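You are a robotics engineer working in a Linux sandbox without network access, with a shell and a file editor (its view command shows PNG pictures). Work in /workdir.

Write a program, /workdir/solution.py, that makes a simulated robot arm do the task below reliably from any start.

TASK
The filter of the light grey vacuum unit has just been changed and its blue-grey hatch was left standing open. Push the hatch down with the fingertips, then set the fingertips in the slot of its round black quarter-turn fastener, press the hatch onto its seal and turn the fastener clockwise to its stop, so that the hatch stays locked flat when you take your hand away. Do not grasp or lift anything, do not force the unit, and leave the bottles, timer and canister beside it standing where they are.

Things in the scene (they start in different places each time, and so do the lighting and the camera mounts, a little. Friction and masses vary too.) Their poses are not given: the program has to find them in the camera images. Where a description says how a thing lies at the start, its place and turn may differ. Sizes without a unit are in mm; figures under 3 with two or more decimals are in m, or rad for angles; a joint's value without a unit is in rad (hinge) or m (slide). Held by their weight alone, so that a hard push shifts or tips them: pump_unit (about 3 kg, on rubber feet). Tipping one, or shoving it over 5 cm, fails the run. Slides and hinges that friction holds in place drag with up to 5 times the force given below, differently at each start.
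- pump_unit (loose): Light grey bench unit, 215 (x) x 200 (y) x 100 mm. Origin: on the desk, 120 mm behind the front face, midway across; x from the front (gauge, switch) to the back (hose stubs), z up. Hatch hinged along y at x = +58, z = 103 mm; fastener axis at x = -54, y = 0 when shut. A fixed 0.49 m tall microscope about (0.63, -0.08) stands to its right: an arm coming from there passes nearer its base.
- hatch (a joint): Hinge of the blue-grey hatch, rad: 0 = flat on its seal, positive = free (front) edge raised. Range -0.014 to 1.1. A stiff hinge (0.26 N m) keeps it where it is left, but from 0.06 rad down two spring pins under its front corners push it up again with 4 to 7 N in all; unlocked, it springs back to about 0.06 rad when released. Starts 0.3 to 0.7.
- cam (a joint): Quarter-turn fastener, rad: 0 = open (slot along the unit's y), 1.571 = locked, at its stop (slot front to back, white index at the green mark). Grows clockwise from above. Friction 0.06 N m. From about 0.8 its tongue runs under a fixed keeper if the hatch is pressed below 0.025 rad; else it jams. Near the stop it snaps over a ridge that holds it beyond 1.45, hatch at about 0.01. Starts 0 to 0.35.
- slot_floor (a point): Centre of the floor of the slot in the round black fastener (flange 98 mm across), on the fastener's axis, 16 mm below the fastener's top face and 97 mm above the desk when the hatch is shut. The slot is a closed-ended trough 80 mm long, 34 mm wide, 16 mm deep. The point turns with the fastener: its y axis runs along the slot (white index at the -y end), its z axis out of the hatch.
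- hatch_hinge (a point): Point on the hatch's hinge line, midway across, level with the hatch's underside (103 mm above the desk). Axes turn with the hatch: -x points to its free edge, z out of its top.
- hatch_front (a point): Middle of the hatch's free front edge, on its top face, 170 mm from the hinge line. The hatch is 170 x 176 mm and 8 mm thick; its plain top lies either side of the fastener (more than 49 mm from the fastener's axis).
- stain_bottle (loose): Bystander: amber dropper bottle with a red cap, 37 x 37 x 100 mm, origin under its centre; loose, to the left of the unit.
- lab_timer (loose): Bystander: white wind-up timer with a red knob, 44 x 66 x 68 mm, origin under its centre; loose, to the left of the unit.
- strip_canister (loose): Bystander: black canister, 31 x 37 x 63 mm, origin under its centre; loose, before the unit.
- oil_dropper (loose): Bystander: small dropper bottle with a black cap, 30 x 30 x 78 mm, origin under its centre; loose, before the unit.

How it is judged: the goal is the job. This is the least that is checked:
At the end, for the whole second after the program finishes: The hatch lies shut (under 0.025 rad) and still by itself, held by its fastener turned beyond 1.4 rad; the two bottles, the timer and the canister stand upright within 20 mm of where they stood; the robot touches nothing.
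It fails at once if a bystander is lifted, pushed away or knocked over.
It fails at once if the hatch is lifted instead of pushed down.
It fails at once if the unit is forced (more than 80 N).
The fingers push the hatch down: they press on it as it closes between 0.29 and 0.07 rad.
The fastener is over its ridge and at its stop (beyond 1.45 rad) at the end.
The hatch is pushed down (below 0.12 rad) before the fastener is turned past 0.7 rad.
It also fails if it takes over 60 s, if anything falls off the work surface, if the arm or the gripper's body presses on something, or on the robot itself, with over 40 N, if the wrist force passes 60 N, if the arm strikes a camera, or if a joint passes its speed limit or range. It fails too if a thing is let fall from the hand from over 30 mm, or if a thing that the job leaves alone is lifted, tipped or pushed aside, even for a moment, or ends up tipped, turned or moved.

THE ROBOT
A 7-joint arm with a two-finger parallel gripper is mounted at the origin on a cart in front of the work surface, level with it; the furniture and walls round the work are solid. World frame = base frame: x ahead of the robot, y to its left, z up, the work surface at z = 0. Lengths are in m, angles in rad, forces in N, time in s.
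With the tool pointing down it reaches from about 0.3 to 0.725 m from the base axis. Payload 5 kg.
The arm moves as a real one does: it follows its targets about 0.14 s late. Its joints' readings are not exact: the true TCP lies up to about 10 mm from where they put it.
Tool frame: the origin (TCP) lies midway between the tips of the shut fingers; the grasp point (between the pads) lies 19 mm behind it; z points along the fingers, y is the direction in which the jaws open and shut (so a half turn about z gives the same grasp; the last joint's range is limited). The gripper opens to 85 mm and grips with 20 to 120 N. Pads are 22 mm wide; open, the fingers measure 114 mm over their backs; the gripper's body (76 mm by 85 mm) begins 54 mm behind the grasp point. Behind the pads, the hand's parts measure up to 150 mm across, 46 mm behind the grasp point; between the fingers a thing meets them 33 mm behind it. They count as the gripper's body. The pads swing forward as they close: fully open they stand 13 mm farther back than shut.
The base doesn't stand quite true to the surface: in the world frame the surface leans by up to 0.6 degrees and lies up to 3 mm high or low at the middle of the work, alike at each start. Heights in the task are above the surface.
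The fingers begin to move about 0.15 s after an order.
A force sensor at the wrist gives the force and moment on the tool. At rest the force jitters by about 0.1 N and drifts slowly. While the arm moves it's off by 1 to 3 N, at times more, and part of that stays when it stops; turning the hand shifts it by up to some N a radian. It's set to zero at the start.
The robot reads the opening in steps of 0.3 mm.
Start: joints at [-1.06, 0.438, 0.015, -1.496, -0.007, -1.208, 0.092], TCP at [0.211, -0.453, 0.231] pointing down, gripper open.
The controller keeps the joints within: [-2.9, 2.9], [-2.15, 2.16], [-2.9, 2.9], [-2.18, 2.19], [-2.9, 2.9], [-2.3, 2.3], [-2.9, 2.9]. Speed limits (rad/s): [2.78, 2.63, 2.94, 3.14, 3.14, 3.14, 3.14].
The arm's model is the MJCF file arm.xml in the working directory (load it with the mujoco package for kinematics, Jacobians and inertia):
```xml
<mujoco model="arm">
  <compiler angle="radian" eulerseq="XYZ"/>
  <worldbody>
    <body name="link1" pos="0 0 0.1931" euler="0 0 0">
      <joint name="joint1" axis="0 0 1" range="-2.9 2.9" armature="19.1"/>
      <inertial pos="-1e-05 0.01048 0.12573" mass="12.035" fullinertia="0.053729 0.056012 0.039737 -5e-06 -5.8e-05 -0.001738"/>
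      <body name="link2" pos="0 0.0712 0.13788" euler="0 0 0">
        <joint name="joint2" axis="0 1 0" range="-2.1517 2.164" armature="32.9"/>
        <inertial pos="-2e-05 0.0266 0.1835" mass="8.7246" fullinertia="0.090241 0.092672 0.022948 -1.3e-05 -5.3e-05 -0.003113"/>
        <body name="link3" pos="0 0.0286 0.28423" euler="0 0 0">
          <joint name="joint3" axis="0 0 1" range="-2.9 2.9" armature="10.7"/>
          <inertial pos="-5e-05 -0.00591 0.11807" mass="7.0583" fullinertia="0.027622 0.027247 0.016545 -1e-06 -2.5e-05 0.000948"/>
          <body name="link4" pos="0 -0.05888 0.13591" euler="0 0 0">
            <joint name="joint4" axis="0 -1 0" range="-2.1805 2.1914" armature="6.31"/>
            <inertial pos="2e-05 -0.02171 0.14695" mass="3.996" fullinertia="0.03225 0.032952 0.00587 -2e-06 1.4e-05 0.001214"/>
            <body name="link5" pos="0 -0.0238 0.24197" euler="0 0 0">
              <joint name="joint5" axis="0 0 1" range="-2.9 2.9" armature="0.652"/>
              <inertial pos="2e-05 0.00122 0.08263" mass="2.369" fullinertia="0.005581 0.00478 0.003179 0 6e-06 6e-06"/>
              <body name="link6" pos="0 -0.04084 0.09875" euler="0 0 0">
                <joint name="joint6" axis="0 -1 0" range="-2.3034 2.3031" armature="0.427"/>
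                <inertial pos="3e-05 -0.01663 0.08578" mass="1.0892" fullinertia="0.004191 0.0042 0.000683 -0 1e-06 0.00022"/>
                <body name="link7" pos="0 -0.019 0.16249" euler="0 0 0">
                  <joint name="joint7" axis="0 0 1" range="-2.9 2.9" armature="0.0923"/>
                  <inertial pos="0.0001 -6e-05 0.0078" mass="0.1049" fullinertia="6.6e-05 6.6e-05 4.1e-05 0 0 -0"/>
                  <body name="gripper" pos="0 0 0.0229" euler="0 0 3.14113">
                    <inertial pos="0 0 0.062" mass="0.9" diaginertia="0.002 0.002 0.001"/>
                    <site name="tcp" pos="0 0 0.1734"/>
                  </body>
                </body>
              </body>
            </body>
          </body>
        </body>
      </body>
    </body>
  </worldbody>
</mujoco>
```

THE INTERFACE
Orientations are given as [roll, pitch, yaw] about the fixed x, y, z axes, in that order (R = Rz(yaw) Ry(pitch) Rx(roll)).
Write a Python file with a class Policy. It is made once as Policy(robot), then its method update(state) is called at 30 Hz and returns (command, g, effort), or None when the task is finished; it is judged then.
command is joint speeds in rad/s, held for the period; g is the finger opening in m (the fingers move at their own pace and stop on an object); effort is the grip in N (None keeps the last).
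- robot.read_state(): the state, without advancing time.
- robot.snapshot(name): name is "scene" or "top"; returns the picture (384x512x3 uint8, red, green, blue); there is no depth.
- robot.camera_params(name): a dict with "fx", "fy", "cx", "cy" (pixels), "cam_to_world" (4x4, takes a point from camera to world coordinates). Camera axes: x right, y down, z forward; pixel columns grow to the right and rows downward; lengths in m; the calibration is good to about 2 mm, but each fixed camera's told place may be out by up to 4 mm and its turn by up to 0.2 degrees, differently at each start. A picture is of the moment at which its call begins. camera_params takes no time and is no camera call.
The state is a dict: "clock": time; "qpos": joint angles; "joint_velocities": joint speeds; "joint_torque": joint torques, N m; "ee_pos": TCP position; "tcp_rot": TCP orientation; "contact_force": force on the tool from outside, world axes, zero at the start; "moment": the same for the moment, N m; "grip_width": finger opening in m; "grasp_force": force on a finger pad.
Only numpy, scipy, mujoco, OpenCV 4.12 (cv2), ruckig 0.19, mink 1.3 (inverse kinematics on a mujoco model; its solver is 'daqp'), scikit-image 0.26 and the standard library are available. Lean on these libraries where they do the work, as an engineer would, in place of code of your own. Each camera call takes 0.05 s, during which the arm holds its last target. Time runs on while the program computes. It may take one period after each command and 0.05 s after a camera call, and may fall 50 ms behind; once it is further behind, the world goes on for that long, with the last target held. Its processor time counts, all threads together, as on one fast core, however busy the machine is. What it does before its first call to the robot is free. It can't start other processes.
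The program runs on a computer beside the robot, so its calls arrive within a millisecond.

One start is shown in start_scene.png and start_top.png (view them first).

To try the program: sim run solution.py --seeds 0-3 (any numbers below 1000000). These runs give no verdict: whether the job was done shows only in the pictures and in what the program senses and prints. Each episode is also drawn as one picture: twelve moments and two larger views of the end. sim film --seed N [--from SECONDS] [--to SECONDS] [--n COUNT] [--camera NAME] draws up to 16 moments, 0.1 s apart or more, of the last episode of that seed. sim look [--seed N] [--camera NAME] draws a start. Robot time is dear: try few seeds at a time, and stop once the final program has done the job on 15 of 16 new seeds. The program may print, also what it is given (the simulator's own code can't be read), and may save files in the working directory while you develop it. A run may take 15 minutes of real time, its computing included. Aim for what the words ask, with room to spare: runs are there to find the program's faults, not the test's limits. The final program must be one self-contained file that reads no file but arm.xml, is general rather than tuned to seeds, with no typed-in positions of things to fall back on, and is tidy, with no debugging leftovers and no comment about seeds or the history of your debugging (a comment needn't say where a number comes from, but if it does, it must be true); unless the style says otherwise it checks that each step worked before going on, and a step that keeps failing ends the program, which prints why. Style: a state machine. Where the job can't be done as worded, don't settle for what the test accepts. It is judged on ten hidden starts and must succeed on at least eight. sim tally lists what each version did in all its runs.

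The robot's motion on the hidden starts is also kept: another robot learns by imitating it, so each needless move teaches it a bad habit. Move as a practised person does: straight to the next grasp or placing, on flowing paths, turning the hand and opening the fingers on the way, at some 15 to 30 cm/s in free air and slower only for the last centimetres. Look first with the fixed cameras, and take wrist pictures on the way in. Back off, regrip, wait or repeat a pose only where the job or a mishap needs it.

View /workdir/start_scene.png

View /workdir/start_top.png

```bash
cd /workdir; ls -la; sim --help; cat arm.xml | head -5; nproc; python -V
```

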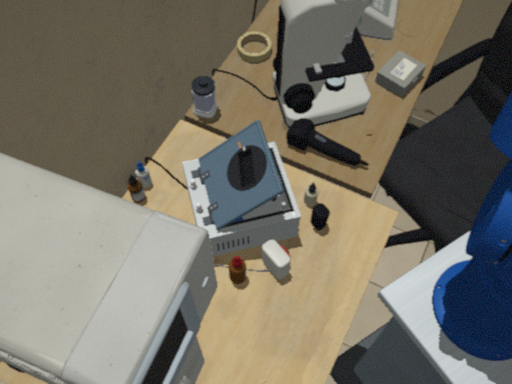

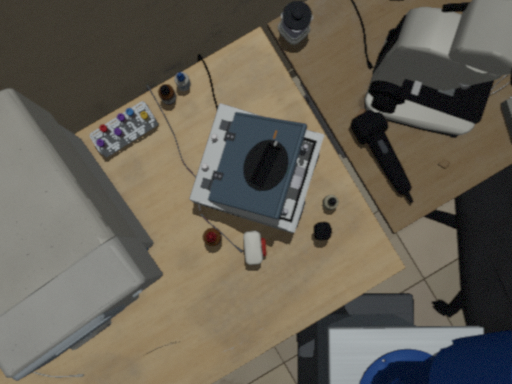

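```text
total 616
drwxr-xr-x  3 agent agent   4096 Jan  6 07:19 .
drwxr-xr-x 23 root  root    4096 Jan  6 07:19 ..
-rw-r--r--  1 agent agent   2420 Jan  1  1970 arm.xml
drwxr-xr-x  2 agent agent   4096 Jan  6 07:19 pics
-rw-r--r--  1 agent agent 324088 Jan  1  1970 start_scene.png
-rw-r--r--  1 agent agent 284596 Jan  1  1970 start_top.png
usage: sim [-h] {run,look,film,tally} ...

positional arguments:
  {run,look,film,tally}

options:
  -h, --help            show this help message and exit
<mujoco model="arm">
  <compiler angle="radian" eulerseq="XYZ"/>
  <worldbody>
    <body name="link1" pos="0 0 0.1931" euler="0 0 0">
      <joint name="joint1" axis="0 0 1" range="-2.9 2.9" armature="19.1"/>
4
Python 3.13.15
```

```bash
cd /workdir; sim run --help; sim look --help; sim film --help; ls pics
mkdir -p data
cat > grab.py <<'E'
import numpy as np, cv2, os, glob, pickle
class Policy:
    def __init__(s, robot):
        s.r=robot
    def update(s, st):
        d={'st':st}
        for n in ('scene','top'):
            d[n]=s.r.snapshot(n); d[n+'_p']=s.r.camera_params(n)
        print(d['scene_p'],d['top_p'],st)
        k=len(glob.glob('data/g*.pkl'))
        pickle.dump(d,open(f'data/g{k}.pkl','wb'))
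        return None
E
sim run grab.py --seeds 0; ls data pics
```

```text
usage: sim run [-h] [--seeds SEEDS] [--film] program

positional arguments:
  program

options:
  -h, --help     show this help message and exit
  --seeds SEEDS
  --film
usage: sim look [-h] [--seed SEED] [--camera CAMERA]

options:
  -h, --help       show this help message and exit
  --seed SEED
  --camera CAMERA
usage: sim film [-h] [--seed SEED] [--from START] [--to STOP] [--n N]
                [--camera CAMERA]

options:
  -h, --help       show this help message and exit
  --seed SEED
  --from START
  --to STOP
  --n N
  --camera CAMERA
seed 0: ran (1.4 s)
  peaks (forces smoothed over 0.04 s; joint_speed as a share of its limit): {'wrist_N': 0.03, 'joint_speed': 0.0}
  printed:
    {'fx': 526.5163745624847, 'fy': 526.5163745624847, 'cx': 251.07197872262046, 'cy': 195.54216373872293, 'cam_to_world': array([[-0.59486536, -0.69942937,  0.39614865, -0.04050421],
           [-0.80380392,  0.52119334, -0.28680439,  0.6026236 ],
           [-0.00587063, -0.48903584, -0.87224394,  1.0661047 ],
           [ 0.        ,  0.        ,  0.        ,  1.        ]])} {'fx': 701.9606562587682, 'fy': 701.9606562587682, 'cx': 249.77654284662344, 'cy': 193.5071174748103, 'cam_to_world': array([[ 0.00411861, -0.99750606,  0.07046057,  0.31783252],
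           [-0.99993808, -0.00483655, -0.01002175,  0.34131202],
           [ 0.01033755, -0.07041493, -0.99746422,  1.45352973],
           [ 0.        ,  0.        ,  0.        ,  1.        ]])} {'clock': 0.0, 'qpos': array([-1.05970899,  0.43813652,  0.01508288, -1.49681273, -0.00671696,
           -1.20800641,  0.09170352]), 'joint_velocities': array([-0.00372165, -0.00151862, -0.00306475,  0.0005224 ,  0.00174732,
            0.00483251,  0.00065672]), 'joint_torque': array([ 4.02083836e-01, -7.09985539e+01, -3.27732513e+00,  1.89681085e+01,
           -1.09280930e+00,  1.96251292e-02,  2.42701352e-02]), 'ee_pos': array([ 0.21094125, -0.45290499,  0.23077542]), 'tcp_rot': array([-3.14159052e+00,  1.31718059e-03, -1.13489893e+00]), 'contact_force': array([0., 0., 0.]), 'moment': array([-0.00280404, -0.00181376, -0.00421772]), 'grasp_force': 0.0, 'grip_width': 0.08539999999999999}
1 run
data:
g0.pkl

pics:
```

```bash
cd /workdir; sed -i '/print/d' grab.py; for s in 1 2 3 4 5 6 7; do sim run grab.py --seeds $s >/dev/null; done; ls data pics; sim look --seed 1; sim look --seed 1 --camera top; ls pics
cat > mont.py <<'E'
import pickle,cv2,numpy as np
for n,(x,y) in (('scene',(130,70)),('top',(140,50))):
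    ims=[]
    for k in range(8):
        d=pickle.load(open(f'data/g{k}.pkl','rb'))
        ims.append(cv2.resize(d[n][y:y+240,x:x+240,::-1],None,fx=2,fy=2,interpolation=cv2.INTER_CUBIC))
        print(n,d[n+'_p']['fx'],d[n+'_p']['cam_to_world'][:3,3].round(3))
    cv2.imwrite(f'm_{n}.png',np.vstack([np.hstack(ims[:4]),np.hstack(ims[4:])]))
E
python mont.py
```

View /workdir/m_scene.png

View /workdir/m_top.png

```text
data:
g0.pkl
g1.pkl
g2.pkl
g3.pkl
g4.pkl
g5.pkl
g6.pkl
g7.pkl

pics:
picture: /workdir/pics/look_1.png
picture: /workdir/pics/look_2.png
look_1.png
look_2.png
scene 526.5163745624847 [-0.041  0.603  1.066]
scene 526.5163745624847 [-0.025  0.62   1.07 ]
scene 526.5163745624847 [-0.045  0.601  1.077]
scene 526.5163745624847 [-0.036  0.612  1.081]
scene 526.5163745624847 [-0.029  0.624  1.09 ]
scene 526.5163745624847 [-0.035  0.629  1.068]
scene 526.5163745624847 [-0.023  0.629  1.091]
scene 526.5163745624847 [-0.054  0.608  1.064]
top 701.9606562587682 [0.318 0.341 1.454]
top 701.9606562587682 [0.32  0.33  1.451]
top 701.9606562587682 [0.305 0.324 1.477]
top 701.9606562587682 [0.32  0.323 1.473]
top 701.9606562587682 [0.322 0.328 1.448]
top 701.9606562587682 [0.296 0.329 1.478]
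top 701.9606562587682 [0.304 0.31  1.477]
top 701.9606562587682 [0.322 0.34  1.447]
```

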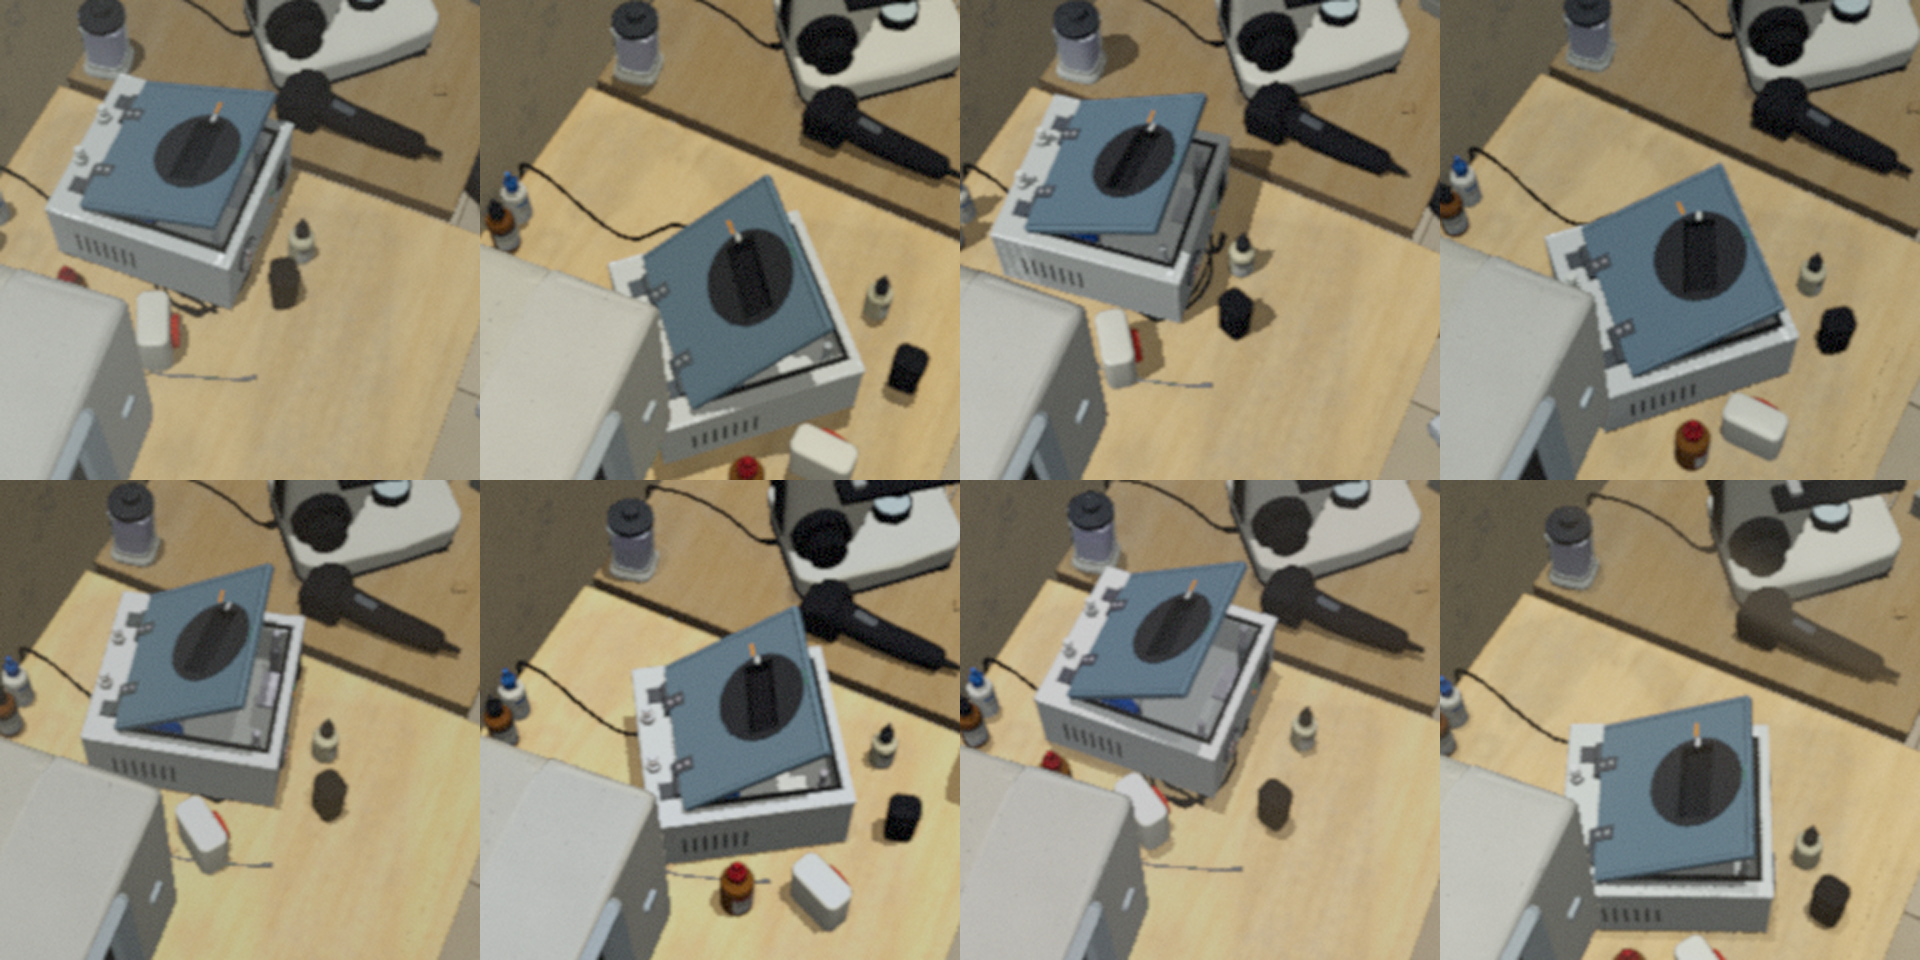

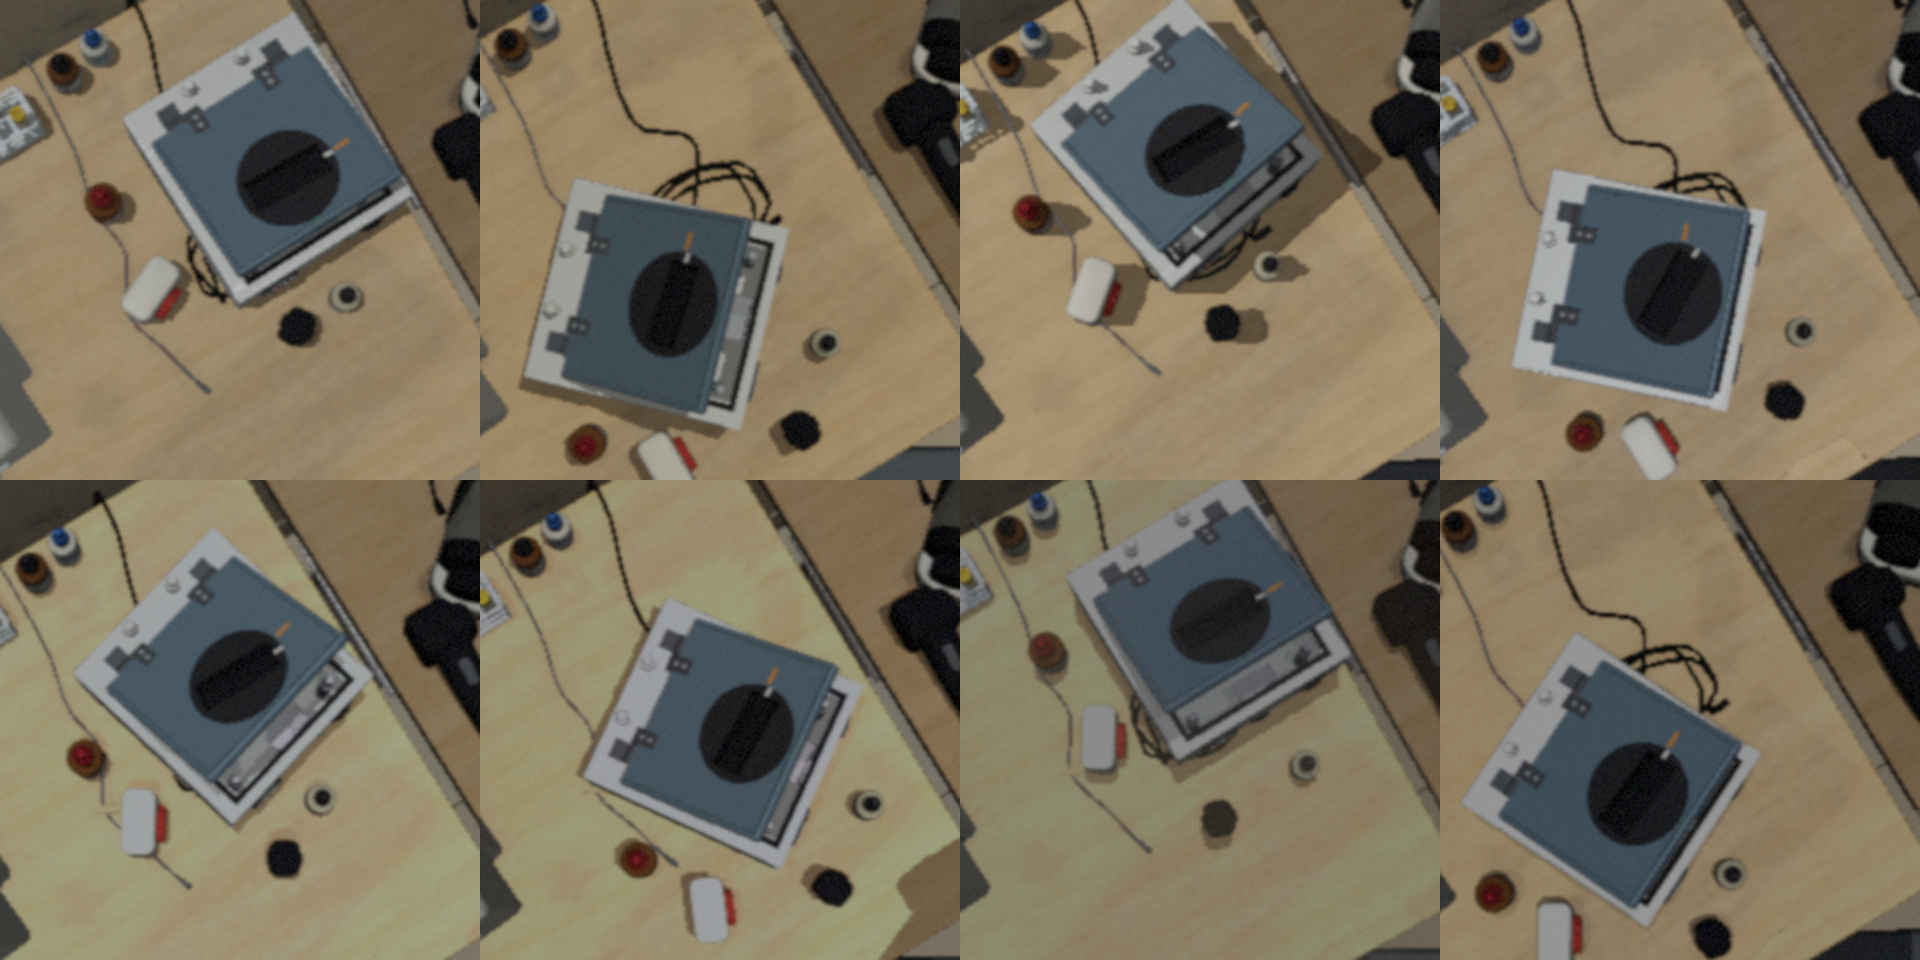

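```bash
cd /workdir; cat > z.py <<'E'
import pickle,cv2,numpy as np
ims=[];ms=[]
for k,n,(x,y) in ((3,'top',(170,125)),(6,'top',(185,45)),(3,'scene',(180,140)),(6,'scene',(160,95))):
    d=pickle.load(open(f'data/g{k}.pkl','rb'))
    ims.append(cv2.resize((255*(d[n][y:y+140,x:x+140,::-1]/255.)**.6).astype('u1'),None,fx=5,fy=5,interpolation=cv2.INTER_CUBIC))
cv2.imwrite('z.png',np.vstack([np.hstack(ims[:2]),np.hstack(ims[2:])]))
for n in ('top','scene'):
  for k in range(8):
    d=pickle.load(open(f'data/g{k}.pkl','rb'))
    f=cv2.GaussianBlur(d[n].astype('f4'),(0,0),1)
    b=(f[...,2]-f[...,0])/(f.sum(2)+30)
    ms.append(np.clip(b*600+100,0,255).astype('u1'))
    m=(b>0.06)&(f[...,1]>f[...,0])&(f[...,2]<1.6*f[...,1])
    N,l,s,c=cv2.connectedComponentsWithStats(m.astype('u1'))
    o=np.argsort(-s[1:,4])[:3]+1
    print(n,k,[(s[i,4],np.median(f[l==i],0).round().tolist(),np.median(b[l==i]).round(3)) for i in o])
cv2.imwrite('b.png',np.vstack([np.hstack(ms[i:i+4]) for i in (0,4,8,12)]))
E
python z.py
```

View /workdir/z.png

View /workdir/b.png

```text
top 0 [(np.int32(5343), [73.0, 88.0, 98.0], np.float32(0.088)), (np.int32(303), [54.0, 63.0, 77.0], np.float32(0.132)), (np.int32(57), [64.0, 94.0, 128.0], np.float32(0.166))]
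top 1 [(np.int32(4746), [63.0, 75.0, 82.0], np.float32(0.077)), (np.int32(369), [39.0, 49.0, 66.0], np.float32(0.137)), (np.int32(54), [60.0, 90.0, 119.0], np.float32(0.181))]
top 2 [(np.int32(4791), [79.0, 95.0, 105.0], np.float32(0.082)), (np.int32(339), [64.0, 81.0, 120.0], np.float32(0.135)), (np.int32(53), [65.0, 100.0, 133.0], np.float32(0.16))]
top 3 [(np.int32(5528), [70.0, 84.0, 96.0], np.float32(0.093)), (np.int32(327), [39.0, 46.0, 60.0], np.float32(0.123)), (np.int32(59), [62.0, 94.0, 126.0], np.float32(0.17))]
top 4 [(np.int32(4827), [72.0, 88.0, 98.0], np.float32(0.091)), (np.int32(301), [48.0, 56.0, 78.0], np.float32(0.122)), (np.int32(59), [69.0, 106.0, 139.0], np.float32(0.185))]
top 5 [(np.int32(4805), [70.0, 82.0, 92.0], np.float32(0.08)), (np.int32(278), [48.0, 56.0, 76.0], np.float32(0.126)), (np.int32(58), [66.0, 101.0, 130.0], np.float32(0.164))]
top 6 [(np.int32(4429), [65.0, 77.0, 87.0], np.float32(0.085)), (np.int32(319), [54.0, 66.0, 90.0], np.float32(0.124)), (np.int32(84), [20.0, 25.0, 39.0], np.float32(0.164))]
top 7 [(np.int32(5704), [63.0, 77.0, 87.0], np.float32(0.094)), (np.int32(329), [34.0, 40.0, 52.0], np.float32(0.111)), (np.int32(60), [53.0, 85.0, 117.0], np.float32(0.18))]
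scene 0 [(np.int32(3301), [95.0, 116.0, 128.0], np.float32(0.087)), (np.int32(771), [54.0, 68.0, 95.0], np.float32(0.138)), (np.int32(117), [19.0, 25.0, 35.0], np.float32(0.147))]
scene 1 [(np.int32(4399), [88.0, 108.0, 116.0], np.float32(0.082)), (np.int32(447), [46.0, 62.0, 86.0], np.float32(0.143)), (np.int32(78), [25.0, 36.0, 46.0], np.float32(0.133))]
scene 2 [(np.int32(3310), [94.0, 118.0, 132.0], np.float32(0.101)), (np.int32(685), [60.0, 88.0, 122.0], np.float32(0.132)), (np.int32(152), [21.0, 25.0, 34.0], np.float32(0.119))]
scene 3 [(np.int32(4637), [87.0, 110.0, 123.0], np.float32(0.1)), (np.int32(596), [46.0, 57.0, 75.0], np.float32(0.135)), (np.int32(44), [56.0, 71.0, 97.0], np.float32(0.14))]
scene 4 [(np.int32(2909), [94.0, 114.0, 125.0], np.float32(0.082)), (np.int32(509), [55.0, 72.0, 99.0], np.float32(0.131)), (np.int32(50), [61.0, 77.0, 106.0], np.float32(0.156))]
scene 5 [(np.int32(4014), [99.0, 120.0, 132.0], np.float32(0.085)), (np.int32(445), [51.0, 68.0, 92.0], np.float32(0.136)), (np.int32(74), [26.0, 34.0, 45.0], np.float32(0.112))]
scene 6 [(np.int32(2761), [98.0, 119.0, 133.0], np.float32(0.094)), (np.int32(558), [56.0, 74.0, 107.0], np.float32(0.129)), (np.int32(43), [64.0, 83.0, 111.0], np.float32(0.153))]
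scene 7 [(np.int32(4184), [103.0, 126.0, 137.0], np.float32(0.082)), (np.int32(685), [40.0, 47.0, 69.0], np.float32(0.121)), (np.int32(53), [62.0, 79.0, 112.0], np.float32(0.17))]
```

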